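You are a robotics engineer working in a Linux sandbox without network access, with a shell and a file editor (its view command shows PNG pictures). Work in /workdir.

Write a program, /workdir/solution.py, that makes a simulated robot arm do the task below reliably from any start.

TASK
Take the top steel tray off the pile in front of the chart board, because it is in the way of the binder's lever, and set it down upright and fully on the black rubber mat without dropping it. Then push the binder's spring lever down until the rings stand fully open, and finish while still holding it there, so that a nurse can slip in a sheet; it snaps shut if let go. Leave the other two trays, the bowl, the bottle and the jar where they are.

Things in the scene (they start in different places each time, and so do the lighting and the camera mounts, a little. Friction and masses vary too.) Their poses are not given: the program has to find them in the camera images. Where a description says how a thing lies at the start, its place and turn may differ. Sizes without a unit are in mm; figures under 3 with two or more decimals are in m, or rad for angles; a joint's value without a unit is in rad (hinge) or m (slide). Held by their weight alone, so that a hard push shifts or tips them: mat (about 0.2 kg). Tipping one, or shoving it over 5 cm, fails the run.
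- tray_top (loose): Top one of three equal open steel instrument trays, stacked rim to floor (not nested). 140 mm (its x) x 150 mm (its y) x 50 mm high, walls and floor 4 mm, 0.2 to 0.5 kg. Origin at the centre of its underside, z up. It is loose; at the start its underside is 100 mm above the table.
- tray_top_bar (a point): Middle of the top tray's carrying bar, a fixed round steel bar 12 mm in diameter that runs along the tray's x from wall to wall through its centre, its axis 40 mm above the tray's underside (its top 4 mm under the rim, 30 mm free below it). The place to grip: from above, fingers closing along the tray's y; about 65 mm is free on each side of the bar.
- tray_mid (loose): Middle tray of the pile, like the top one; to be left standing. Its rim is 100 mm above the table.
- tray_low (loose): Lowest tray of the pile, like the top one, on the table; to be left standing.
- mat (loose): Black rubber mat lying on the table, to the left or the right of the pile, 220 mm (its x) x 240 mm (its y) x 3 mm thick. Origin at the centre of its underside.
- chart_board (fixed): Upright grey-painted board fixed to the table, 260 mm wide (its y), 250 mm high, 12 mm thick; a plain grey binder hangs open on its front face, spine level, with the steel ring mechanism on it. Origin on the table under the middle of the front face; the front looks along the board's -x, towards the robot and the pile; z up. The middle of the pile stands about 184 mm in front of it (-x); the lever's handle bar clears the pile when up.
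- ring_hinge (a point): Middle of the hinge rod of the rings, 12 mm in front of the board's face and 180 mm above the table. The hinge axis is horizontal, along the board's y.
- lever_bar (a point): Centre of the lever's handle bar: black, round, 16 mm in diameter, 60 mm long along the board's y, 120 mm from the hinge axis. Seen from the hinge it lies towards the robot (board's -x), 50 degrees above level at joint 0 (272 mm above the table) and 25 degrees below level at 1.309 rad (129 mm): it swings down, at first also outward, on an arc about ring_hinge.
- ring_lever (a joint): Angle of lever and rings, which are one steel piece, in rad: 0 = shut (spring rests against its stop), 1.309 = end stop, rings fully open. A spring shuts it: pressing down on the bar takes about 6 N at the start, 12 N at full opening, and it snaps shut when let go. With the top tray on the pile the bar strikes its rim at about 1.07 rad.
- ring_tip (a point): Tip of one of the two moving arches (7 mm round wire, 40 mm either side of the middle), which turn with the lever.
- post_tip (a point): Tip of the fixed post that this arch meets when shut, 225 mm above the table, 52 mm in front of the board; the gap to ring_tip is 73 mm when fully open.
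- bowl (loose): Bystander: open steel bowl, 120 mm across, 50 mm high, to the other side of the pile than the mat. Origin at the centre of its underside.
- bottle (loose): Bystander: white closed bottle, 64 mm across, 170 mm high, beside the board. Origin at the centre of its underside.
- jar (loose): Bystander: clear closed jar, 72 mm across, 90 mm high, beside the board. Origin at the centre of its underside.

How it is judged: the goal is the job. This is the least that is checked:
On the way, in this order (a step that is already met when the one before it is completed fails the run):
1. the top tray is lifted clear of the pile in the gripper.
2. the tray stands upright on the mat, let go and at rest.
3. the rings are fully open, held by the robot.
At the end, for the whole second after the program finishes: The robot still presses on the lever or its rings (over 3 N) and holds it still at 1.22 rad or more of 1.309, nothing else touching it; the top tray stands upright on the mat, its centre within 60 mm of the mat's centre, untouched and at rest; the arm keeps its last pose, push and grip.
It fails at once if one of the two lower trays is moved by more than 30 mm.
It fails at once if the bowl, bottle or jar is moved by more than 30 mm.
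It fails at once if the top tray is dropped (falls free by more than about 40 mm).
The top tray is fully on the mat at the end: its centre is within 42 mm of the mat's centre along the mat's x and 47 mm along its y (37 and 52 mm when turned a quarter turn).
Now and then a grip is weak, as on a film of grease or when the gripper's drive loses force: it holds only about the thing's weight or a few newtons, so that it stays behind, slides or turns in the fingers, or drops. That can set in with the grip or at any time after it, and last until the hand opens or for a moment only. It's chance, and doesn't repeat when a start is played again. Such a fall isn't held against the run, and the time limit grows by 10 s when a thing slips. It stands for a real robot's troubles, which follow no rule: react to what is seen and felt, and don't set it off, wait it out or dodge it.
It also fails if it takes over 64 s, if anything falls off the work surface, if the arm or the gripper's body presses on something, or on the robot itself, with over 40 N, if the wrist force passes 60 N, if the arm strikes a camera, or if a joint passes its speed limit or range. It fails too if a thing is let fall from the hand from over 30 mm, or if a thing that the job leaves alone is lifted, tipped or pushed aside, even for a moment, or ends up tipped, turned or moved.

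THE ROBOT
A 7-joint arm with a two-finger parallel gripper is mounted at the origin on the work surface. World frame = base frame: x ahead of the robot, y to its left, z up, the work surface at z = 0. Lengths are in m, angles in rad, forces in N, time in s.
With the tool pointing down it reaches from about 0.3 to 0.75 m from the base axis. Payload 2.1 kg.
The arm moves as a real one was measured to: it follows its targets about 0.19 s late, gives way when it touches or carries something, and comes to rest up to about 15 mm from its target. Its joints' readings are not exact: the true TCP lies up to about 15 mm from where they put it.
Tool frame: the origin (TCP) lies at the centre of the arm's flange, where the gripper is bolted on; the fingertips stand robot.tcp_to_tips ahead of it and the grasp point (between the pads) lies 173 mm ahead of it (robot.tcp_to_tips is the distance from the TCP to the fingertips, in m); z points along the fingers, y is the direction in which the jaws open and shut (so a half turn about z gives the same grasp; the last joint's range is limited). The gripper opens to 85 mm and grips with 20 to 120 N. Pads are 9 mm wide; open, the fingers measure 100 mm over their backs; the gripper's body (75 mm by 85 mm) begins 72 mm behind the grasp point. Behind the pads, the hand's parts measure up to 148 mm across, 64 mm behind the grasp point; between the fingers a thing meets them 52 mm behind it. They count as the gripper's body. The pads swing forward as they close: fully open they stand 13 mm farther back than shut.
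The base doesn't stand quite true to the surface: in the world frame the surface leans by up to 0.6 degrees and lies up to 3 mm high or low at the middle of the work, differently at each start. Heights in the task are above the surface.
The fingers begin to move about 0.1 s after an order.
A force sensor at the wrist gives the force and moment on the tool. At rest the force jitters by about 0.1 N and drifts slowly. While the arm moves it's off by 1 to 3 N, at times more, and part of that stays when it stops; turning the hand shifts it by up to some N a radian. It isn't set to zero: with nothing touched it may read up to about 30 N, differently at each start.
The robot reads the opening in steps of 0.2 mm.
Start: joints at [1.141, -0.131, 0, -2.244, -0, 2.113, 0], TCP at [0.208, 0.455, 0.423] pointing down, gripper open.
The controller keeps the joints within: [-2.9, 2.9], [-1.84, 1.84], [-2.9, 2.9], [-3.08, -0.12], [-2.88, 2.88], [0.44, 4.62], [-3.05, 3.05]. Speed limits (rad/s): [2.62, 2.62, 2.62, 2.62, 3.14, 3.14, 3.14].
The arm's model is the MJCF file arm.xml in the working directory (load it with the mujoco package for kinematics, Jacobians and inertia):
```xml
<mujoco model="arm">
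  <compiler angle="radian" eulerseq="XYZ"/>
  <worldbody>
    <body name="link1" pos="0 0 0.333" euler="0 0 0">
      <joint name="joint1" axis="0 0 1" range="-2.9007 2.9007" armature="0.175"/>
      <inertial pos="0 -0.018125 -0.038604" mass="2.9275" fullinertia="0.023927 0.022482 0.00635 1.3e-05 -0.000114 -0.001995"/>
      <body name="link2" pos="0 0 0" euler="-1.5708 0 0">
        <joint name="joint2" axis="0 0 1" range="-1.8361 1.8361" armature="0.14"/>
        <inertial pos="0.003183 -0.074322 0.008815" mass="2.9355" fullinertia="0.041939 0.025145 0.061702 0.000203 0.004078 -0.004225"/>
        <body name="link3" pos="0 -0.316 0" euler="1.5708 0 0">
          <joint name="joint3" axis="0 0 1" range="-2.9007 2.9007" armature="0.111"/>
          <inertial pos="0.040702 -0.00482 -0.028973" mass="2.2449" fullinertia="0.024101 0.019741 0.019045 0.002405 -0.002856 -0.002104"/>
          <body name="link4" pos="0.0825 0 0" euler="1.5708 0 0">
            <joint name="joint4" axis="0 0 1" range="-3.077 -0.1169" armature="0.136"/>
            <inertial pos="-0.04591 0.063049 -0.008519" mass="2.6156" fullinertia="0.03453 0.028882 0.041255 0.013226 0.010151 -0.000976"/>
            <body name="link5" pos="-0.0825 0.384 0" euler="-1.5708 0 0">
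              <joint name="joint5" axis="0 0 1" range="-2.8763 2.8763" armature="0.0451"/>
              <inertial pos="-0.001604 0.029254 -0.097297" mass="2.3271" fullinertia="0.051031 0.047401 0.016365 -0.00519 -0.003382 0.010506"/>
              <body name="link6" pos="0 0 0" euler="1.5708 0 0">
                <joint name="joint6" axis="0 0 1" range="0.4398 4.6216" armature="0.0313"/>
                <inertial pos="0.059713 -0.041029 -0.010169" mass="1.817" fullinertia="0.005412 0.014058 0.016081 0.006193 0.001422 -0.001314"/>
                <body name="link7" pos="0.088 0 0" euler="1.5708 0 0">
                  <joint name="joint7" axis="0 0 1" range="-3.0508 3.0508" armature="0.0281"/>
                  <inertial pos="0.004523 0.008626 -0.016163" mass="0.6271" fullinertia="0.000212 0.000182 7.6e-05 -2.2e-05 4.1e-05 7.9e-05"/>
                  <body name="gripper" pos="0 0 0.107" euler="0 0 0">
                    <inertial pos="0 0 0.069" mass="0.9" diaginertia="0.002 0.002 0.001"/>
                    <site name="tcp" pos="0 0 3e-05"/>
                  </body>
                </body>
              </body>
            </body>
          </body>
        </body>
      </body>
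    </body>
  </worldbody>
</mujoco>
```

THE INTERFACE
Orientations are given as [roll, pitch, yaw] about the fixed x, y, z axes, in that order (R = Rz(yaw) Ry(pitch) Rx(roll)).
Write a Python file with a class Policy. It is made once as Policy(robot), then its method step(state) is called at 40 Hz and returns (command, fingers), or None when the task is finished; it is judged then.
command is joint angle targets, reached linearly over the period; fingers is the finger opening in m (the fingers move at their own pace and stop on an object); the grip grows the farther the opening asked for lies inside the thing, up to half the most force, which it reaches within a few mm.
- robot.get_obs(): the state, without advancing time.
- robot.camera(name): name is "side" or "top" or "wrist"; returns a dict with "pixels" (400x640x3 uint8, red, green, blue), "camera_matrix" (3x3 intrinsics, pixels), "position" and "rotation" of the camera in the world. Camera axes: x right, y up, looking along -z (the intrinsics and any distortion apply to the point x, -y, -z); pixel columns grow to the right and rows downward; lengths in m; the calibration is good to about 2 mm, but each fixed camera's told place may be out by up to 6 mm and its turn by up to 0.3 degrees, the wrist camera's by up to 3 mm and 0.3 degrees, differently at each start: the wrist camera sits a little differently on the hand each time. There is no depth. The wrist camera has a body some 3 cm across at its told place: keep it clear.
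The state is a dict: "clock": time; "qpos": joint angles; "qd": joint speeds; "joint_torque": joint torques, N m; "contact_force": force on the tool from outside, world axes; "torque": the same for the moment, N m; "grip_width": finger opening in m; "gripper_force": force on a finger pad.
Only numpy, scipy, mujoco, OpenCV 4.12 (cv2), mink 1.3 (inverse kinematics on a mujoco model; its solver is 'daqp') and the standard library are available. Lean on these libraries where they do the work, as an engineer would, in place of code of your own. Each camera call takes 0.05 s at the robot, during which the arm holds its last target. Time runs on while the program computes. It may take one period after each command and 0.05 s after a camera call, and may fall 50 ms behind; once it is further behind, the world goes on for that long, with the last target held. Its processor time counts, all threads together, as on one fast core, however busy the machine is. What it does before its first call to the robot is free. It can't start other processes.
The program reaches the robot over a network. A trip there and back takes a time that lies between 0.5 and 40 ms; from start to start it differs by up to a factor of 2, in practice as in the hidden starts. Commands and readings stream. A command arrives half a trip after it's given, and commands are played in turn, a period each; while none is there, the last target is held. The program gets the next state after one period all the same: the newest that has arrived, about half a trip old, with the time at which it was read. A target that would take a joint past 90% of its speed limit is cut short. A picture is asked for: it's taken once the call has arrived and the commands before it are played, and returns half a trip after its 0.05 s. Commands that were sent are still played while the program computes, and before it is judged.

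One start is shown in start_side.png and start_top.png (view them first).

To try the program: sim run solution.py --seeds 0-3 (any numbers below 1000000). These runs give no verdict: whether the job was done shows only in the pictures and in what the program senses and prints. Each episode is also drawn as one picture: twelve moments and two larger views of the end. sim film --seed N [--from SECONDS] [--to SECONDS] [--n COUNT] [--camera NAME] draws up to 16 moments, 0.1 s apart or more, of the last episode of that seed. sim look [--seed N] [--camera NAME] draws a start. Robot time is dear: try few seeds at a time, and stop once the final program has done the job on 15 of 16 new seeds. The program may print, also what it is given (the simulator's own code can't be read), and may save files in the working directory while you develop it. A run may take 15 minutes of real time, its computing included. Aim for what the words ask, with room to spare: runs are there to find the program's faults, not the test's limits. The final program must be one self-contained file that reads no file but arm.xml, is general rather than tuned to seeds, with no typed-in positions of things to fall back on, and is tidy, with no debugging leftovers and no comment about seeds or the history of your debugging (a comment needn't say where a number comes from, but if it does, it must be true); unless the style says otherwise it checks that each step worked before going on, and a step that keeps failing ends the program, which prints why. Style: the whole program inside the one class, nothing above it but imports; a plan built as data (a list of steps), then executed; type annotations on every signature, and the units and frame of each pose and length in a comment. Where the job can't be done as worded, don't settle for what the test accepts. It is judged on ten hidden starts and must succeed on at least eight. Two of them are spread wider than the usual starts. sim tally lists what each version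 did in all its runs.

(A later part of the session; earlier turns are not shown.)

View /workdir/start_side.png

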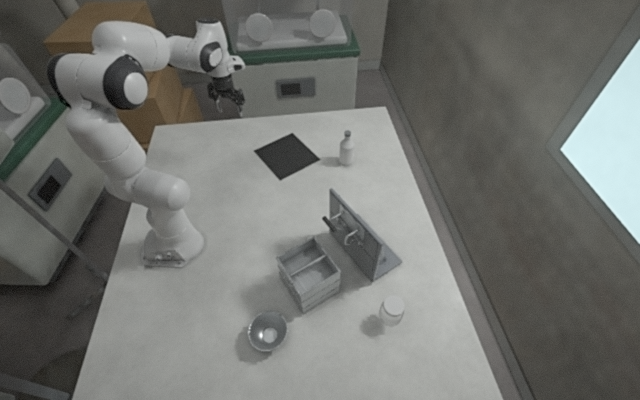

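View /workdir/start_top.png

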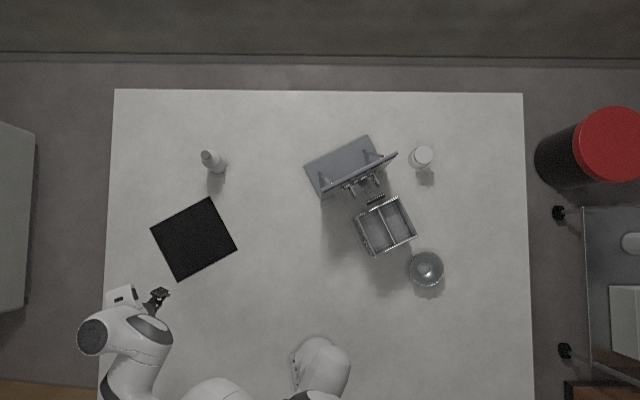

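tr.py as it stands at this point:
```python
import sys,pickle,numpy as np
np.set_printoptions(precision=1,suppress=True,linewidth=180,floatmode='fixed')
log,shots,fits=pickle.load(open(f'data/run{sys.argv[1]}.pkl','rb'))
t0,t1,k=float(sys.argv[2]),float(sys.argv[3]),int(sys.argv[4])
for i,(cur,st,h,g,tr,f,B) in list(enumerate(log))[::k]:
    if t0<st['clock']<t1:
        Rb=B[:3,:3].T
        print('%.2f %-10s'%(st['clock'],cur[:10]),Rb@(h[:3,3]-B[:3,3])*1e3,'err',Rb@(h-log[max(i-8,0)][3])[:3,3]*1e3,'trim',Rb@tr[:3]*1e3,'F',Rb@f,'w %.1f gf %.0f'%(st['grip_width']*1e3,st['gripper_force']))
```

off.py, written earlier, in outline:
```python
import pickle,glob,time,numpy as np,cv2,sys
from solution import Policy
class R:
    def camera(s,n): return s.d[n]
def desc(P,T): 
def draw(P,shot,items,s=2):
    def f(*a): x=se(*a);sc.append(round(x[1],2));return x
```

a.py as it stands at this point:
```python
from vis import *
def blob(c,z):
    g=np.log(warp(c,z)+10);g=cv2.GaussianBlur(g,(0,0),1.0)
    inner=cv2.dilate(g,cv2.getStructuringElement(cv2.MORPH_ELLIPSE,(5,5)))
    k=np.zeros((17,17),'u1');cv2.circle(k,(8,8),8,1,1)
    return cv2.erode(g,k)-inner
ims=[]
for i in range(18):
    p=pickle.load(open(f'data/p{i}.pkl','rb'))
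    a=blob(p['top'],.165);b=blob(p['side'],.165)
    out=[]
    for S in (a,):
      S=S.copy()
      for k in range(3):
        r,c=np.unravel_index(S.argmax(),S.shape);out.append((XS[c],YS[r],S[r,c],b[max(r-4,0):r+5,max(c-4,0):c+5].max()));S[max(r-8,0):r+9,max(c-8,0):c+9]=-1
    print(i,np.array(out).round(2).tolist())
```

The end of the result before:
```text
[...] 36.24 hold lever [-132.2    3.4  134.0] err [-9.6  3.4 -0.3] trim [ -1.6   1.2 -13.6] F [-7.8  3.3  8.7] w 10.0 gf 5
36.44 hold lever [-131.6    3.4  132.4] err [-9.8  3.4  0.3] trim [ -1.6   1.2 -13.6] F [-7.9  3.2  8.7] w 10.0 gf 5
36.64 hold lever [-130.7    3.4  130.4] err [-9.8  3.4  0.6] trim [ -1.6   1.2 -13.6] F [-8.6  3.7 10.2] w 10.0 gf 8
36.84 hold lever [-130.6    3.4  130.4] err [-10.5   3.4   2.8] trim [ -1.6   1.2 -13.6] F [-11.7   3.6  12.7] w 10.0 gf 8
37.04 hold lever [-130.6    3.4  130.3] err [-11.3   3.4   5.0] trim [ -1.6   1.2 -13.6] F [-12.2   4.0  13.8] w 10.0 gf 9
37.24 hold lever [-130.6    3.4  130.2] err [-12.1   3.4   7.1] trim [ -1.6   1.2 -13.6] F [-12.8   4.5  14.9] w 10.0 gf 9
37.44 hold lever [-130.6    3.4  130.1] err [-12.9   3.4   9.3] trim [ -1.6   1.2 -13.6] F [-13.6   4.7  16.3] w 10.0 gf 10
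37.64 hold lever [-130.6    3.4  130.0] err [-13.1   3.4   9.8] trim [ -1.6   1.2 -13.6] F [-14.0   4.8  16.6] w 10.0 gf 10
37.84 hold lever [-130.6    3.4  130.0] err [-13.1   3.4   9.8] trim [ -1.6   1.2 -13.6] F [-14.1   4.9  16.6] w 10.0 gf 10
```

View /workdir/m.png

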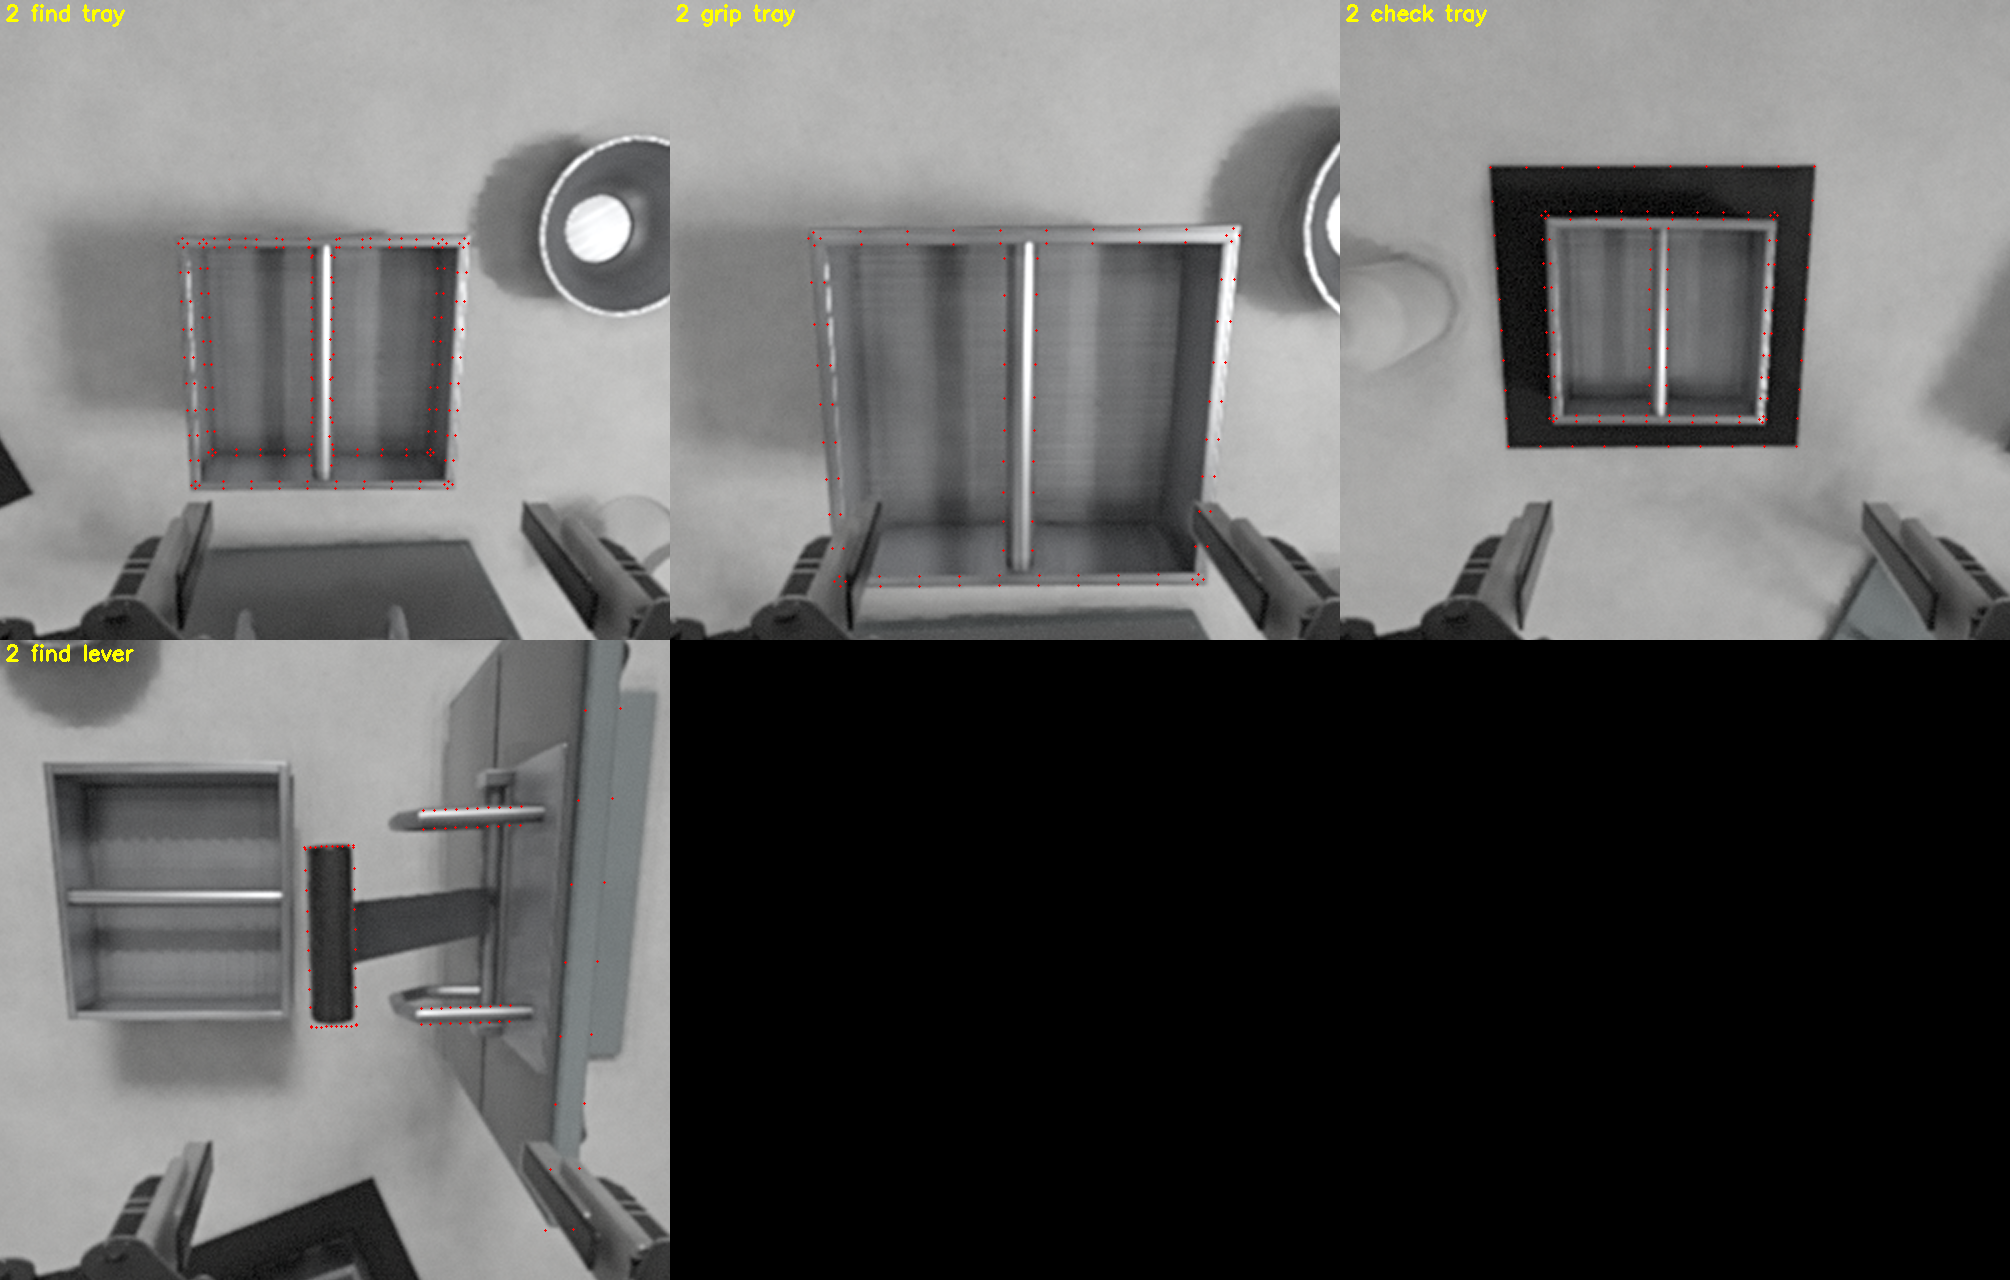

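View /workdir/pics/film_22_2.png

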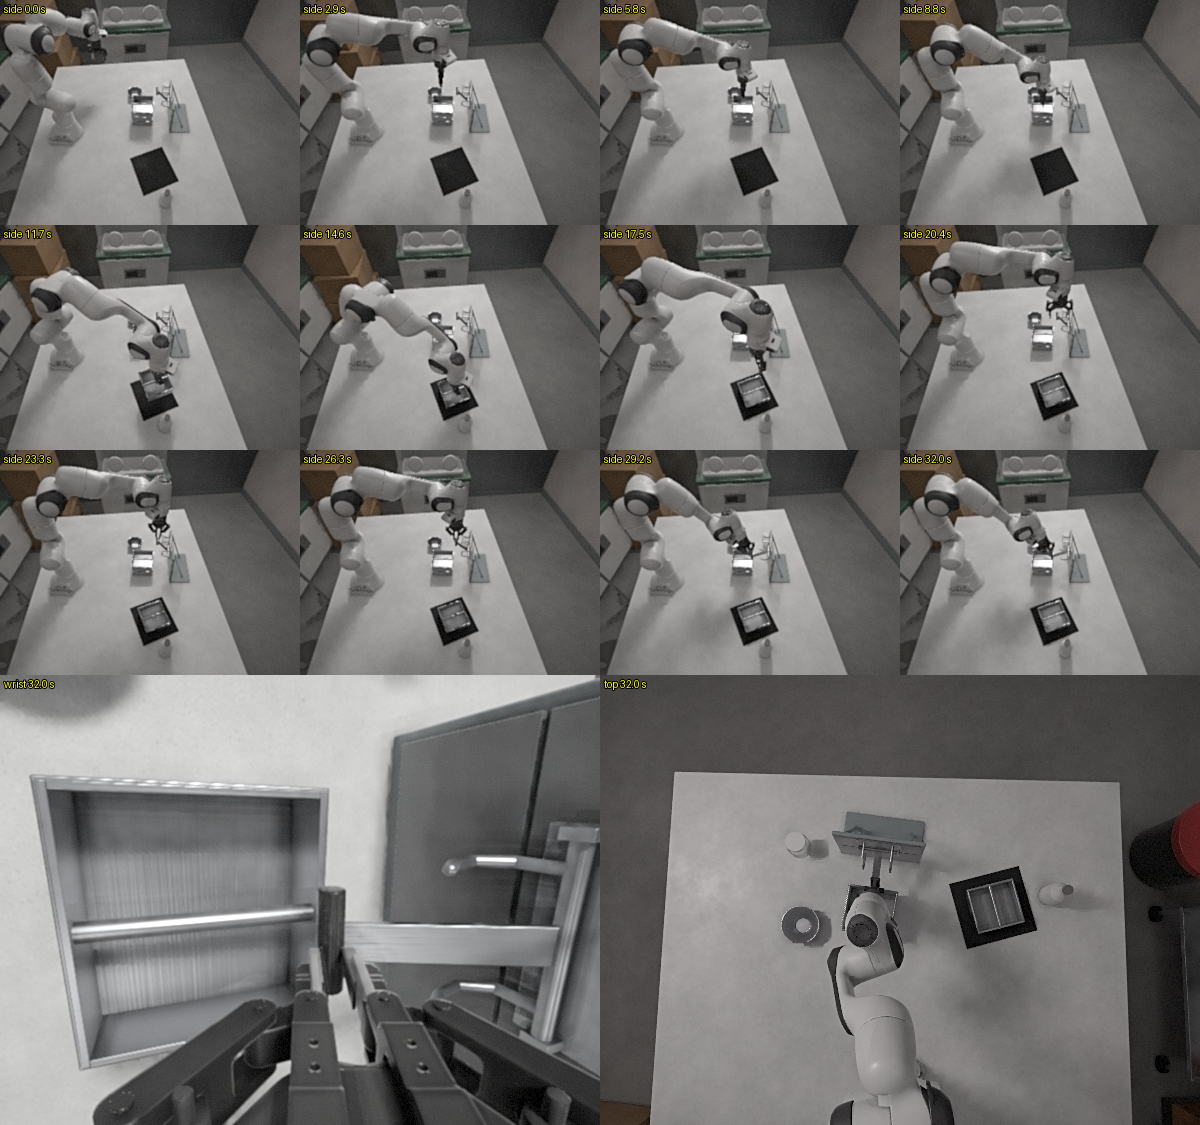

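```bash
cd /workdir; sim film --seed 3 --from 31.5 --to 38 --n 12 --camera wrist; python tr.py 2 24.8 31 12
```

View /workdir/pics/film_22_3.png

```text
picture: /workdir/pics/part_0_3.png
24.82 touch leve [-90.4  -0.8 278.4] err [-1.3 -0.8  3.0] trim [-3.6 -0.5  0.8] F [-0.1 -0.4  1.1] w 10.0 gf 1
25.12 swing leve [-90.4  -0.8 278.1] err [-1.2 -0.8  7.0] trim [-3.6 -0.5 -7.0] F [-1.1 -0.7  4.0] w 10.0 gf 2
25.43 swing leve [-90.4  -0.8 278.1] err [-1.0 -0.8  0.2] trim [-3.6 -0.5 -7.0] F [-1.0 -0.6  4.0] w 10.0 gf 2
25.73 swing leve [-90.5  -0.8 278.0] err [ 1.1 -0.8  2.0] trim [-3.6 -0.5 -7.6] F [-0.6 -0.3  5.4] w 10.0 gf 2
26.02 swing leve [-91.2  -0.7 277.4] err [ 5.8 -0.7  6.5] trim [ -3.6  -0.5 -10.8] F [ 0.4 -0.0  8.2] w 10.0 gf 4
26.32 swing leve [-99.9  -0.5 269.5] err [ 5.5 -0.5  7.7] trim [ -3.6  -0.5 -15.9] F [-2.7 -0.3 11.0] w 10.0 gf 5
26.62 swing leve [-113.1    0.0  252.6] err [2.0 0.0 4.8] trim [ -3.6  -0.5 -20.3] F [-4.6 -0.4 12.1] w 10.0 gf 6
26.93 swing leve [-125.9    0.8  227.7] err [-1.7  0.8 -1.9] trim [ -3.6  -0.5 -20.1] F [-5.9 -0.8 10.2] w 10.0 gf 5
27.23 swing leve [-132.3    1.7  204.6] err [-1.8  1.7 -4.0] trim [ -3.6  -0.5 -15.5] F [-4.7 -0.3  8.8] w 10.0 gf 5
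27.52 swing leve [-134.2    2.6  186.6] err [-1.2  2.6 -0.5] trim [ -3.6  -0.5 -12.1] F [-5.9  0.3  9.2] w 10.0 gf 5
27.82 swing leve [-133.6    3.5  169.2] err [-1.7  3.5  1.4] trim [ -3.6  -0.5 -11.4] F [-5.9  0.9  9.1] w 10.0 gf 4
28.12 swing leve [-131.9    4.4  156.8] err [-3.0  4.4  4.3] trim [ -3.6  -0.5 -12.7] F [-6.0  1.4  9.5] w 10.0 gf 4
28.43 swing leve [-130.1    5.3  148.1] err [-4.4  5.3  5.8] trim [ -3.6  -0.5 -16.7] F [-5.2  0.6 10.2] w 10.0 gf 4
28.73 swing leve [-127.5    5.8  138.9] err [-3.8  5.8  2.0] trim [ -3.6  -0.5 -19.6] F [-4.6  0.9  9.9] w 10.0 gf 4
29.02 hold lever [-126.1    6.0  135.4] err [-3.2  6.0  0.2] trim [ -3.6  -0.5 -20.0] F [-7.6  0.9 12.8] w 10.0 gf 5
29.32 hold lever [-126.1    6.0  135.5] err [-3.2  6.0  0.3] trim [ -3.6  -0.5 -20.0] F [-7.8  0.8 12.8] w 10.0 gf 5
29.62 hold lever [-126.1    6.0  135.4] err [-4.2  6.0  2.8] trim [ -3.6  -0.5 -20.0] F [-8.3  0.7 13.5] w 10.0 gf 6
29.93 hold lever [-126.0    6.0  135.2] err [-5.3  6.0  6.0] trim [ -3.6  -0.5 -20.0] F [-9.5  0.7 14.8] w 10.0 gf 6
30.23 hold lever [-125.7    6.0  135.0] err [-6.2  6.0  9.2] trim [ -3.6  -0.5 -20.0] F [-10.5   0.8  16.3] w 10.0 gf 7
30.52 hold lever [-125.6    6.1  134.8] err [-6.4  6.1  9.8] trim [ -3.6  -0.5 -20.0] F [-12.6   0.4  19.1] w 10.0 gf 9
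```

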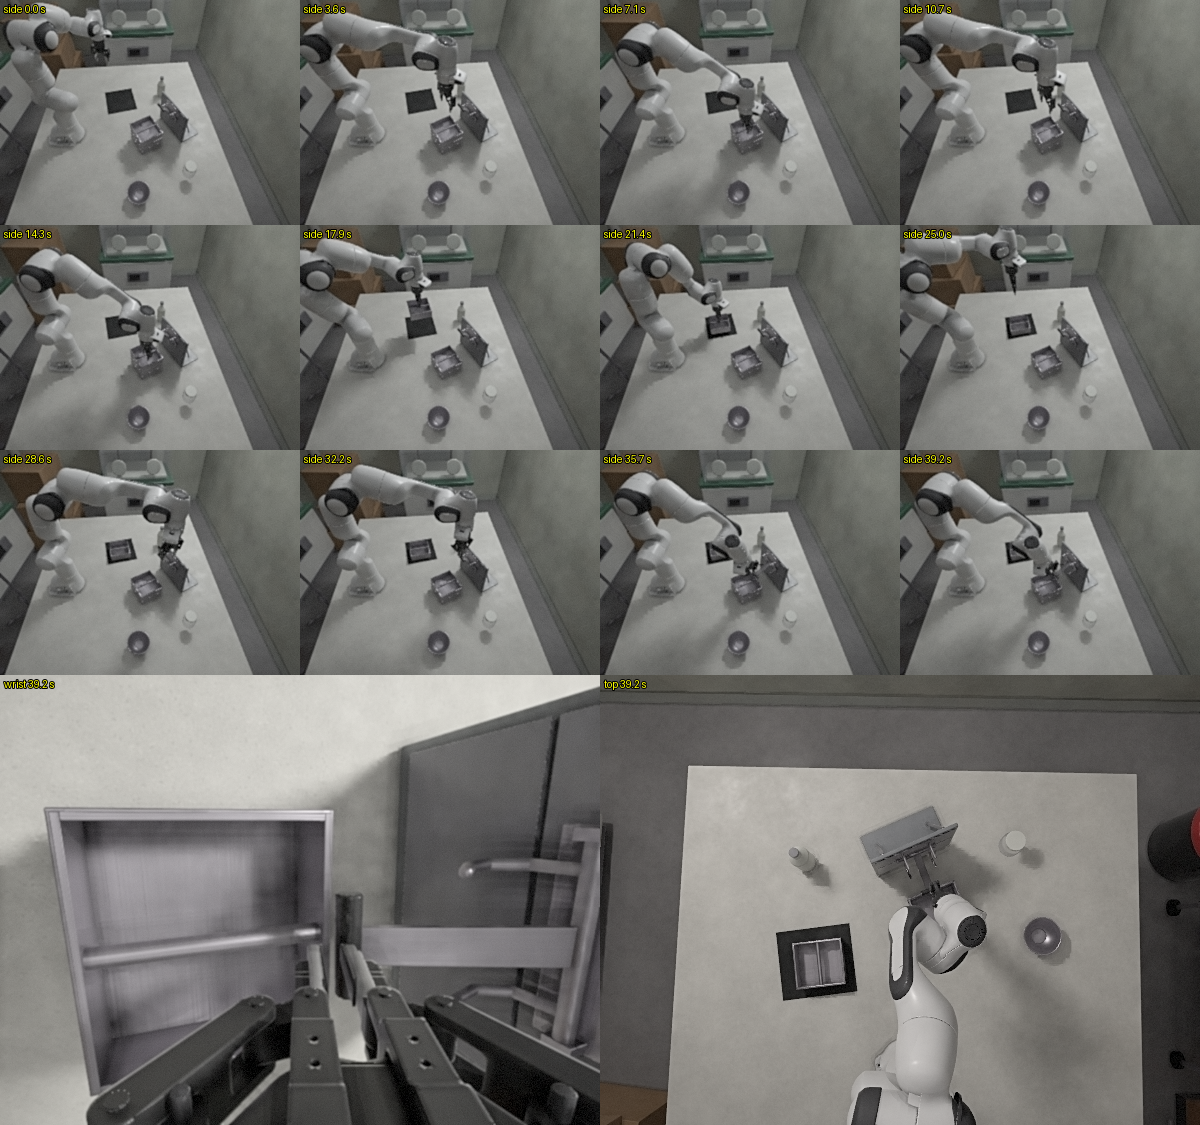

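View /workdir/pics/part_0_3.png

```bash
cd /workdir; cat > a.py <<'E'
from off import *
P=Policy(R());ims=[]
for s in (2,3):
    log,shots,fits=pickle.load(open(f'data/run{s}.pkl','rb'))
    d=shots[-1][2];P.robot.d={'x':d};v=P._look('x')
    h=[l for l in log if l[0]=='find lever'][-1][2]
    print(np.linalg.inv(h)@v.pose)
    im=cv2.resize(d['pixels'][230:330,230:470,::-1],None,fx=8,fy=8,interpolation=cv2.INTER_CUBIC)
    for y in (-.05,-.0425,.0425,.05):
      for x in (-.0045,.0045):
        for z in (-.013,-.03):
            u=(P._project(v,(h@[x,y,z,1])[:3])-[230,230]+.5)*8-.5
            cv2.circle(im,tuple(int(a) for a in u),3,(0,0,255) if x<0 else (0,255,0),-1)
    ims.append(im)
cv2.imwrite('m.png',np.vstack(ims))
E
python a.py
```

View /workdir/m.png

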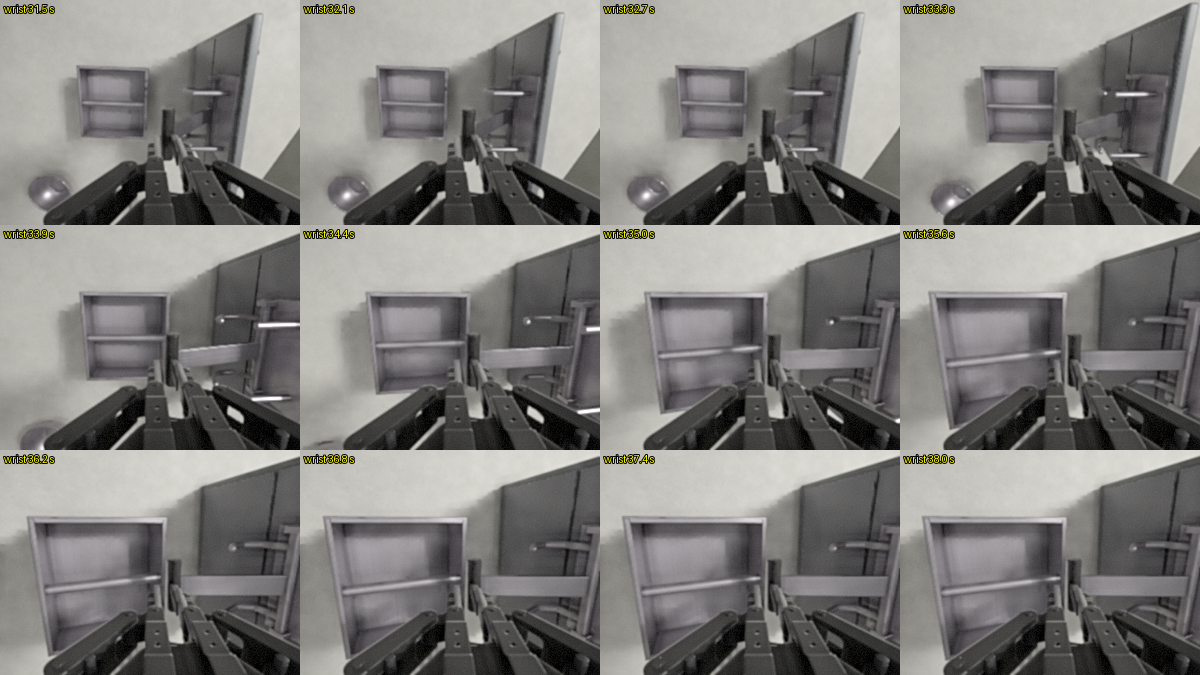

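```text
[[ 0.0002  0.9625  0.2715 -0.0777]
 [-1.      0.0001  0.0006  0.0157]
 [ 0.0005 -0.2715  0.9625 -0.1719]
 [ 0.      0.      0.      1.    ]]
[[ 0.0007  0.9625  0.2714 -0.0773]
 [-1.      0.0005  0.001   0.0157]
 [ 0.0008 -0.2714  0.9625 -0.1718]
 [ 0.      0.      0.      1.    ]]
```

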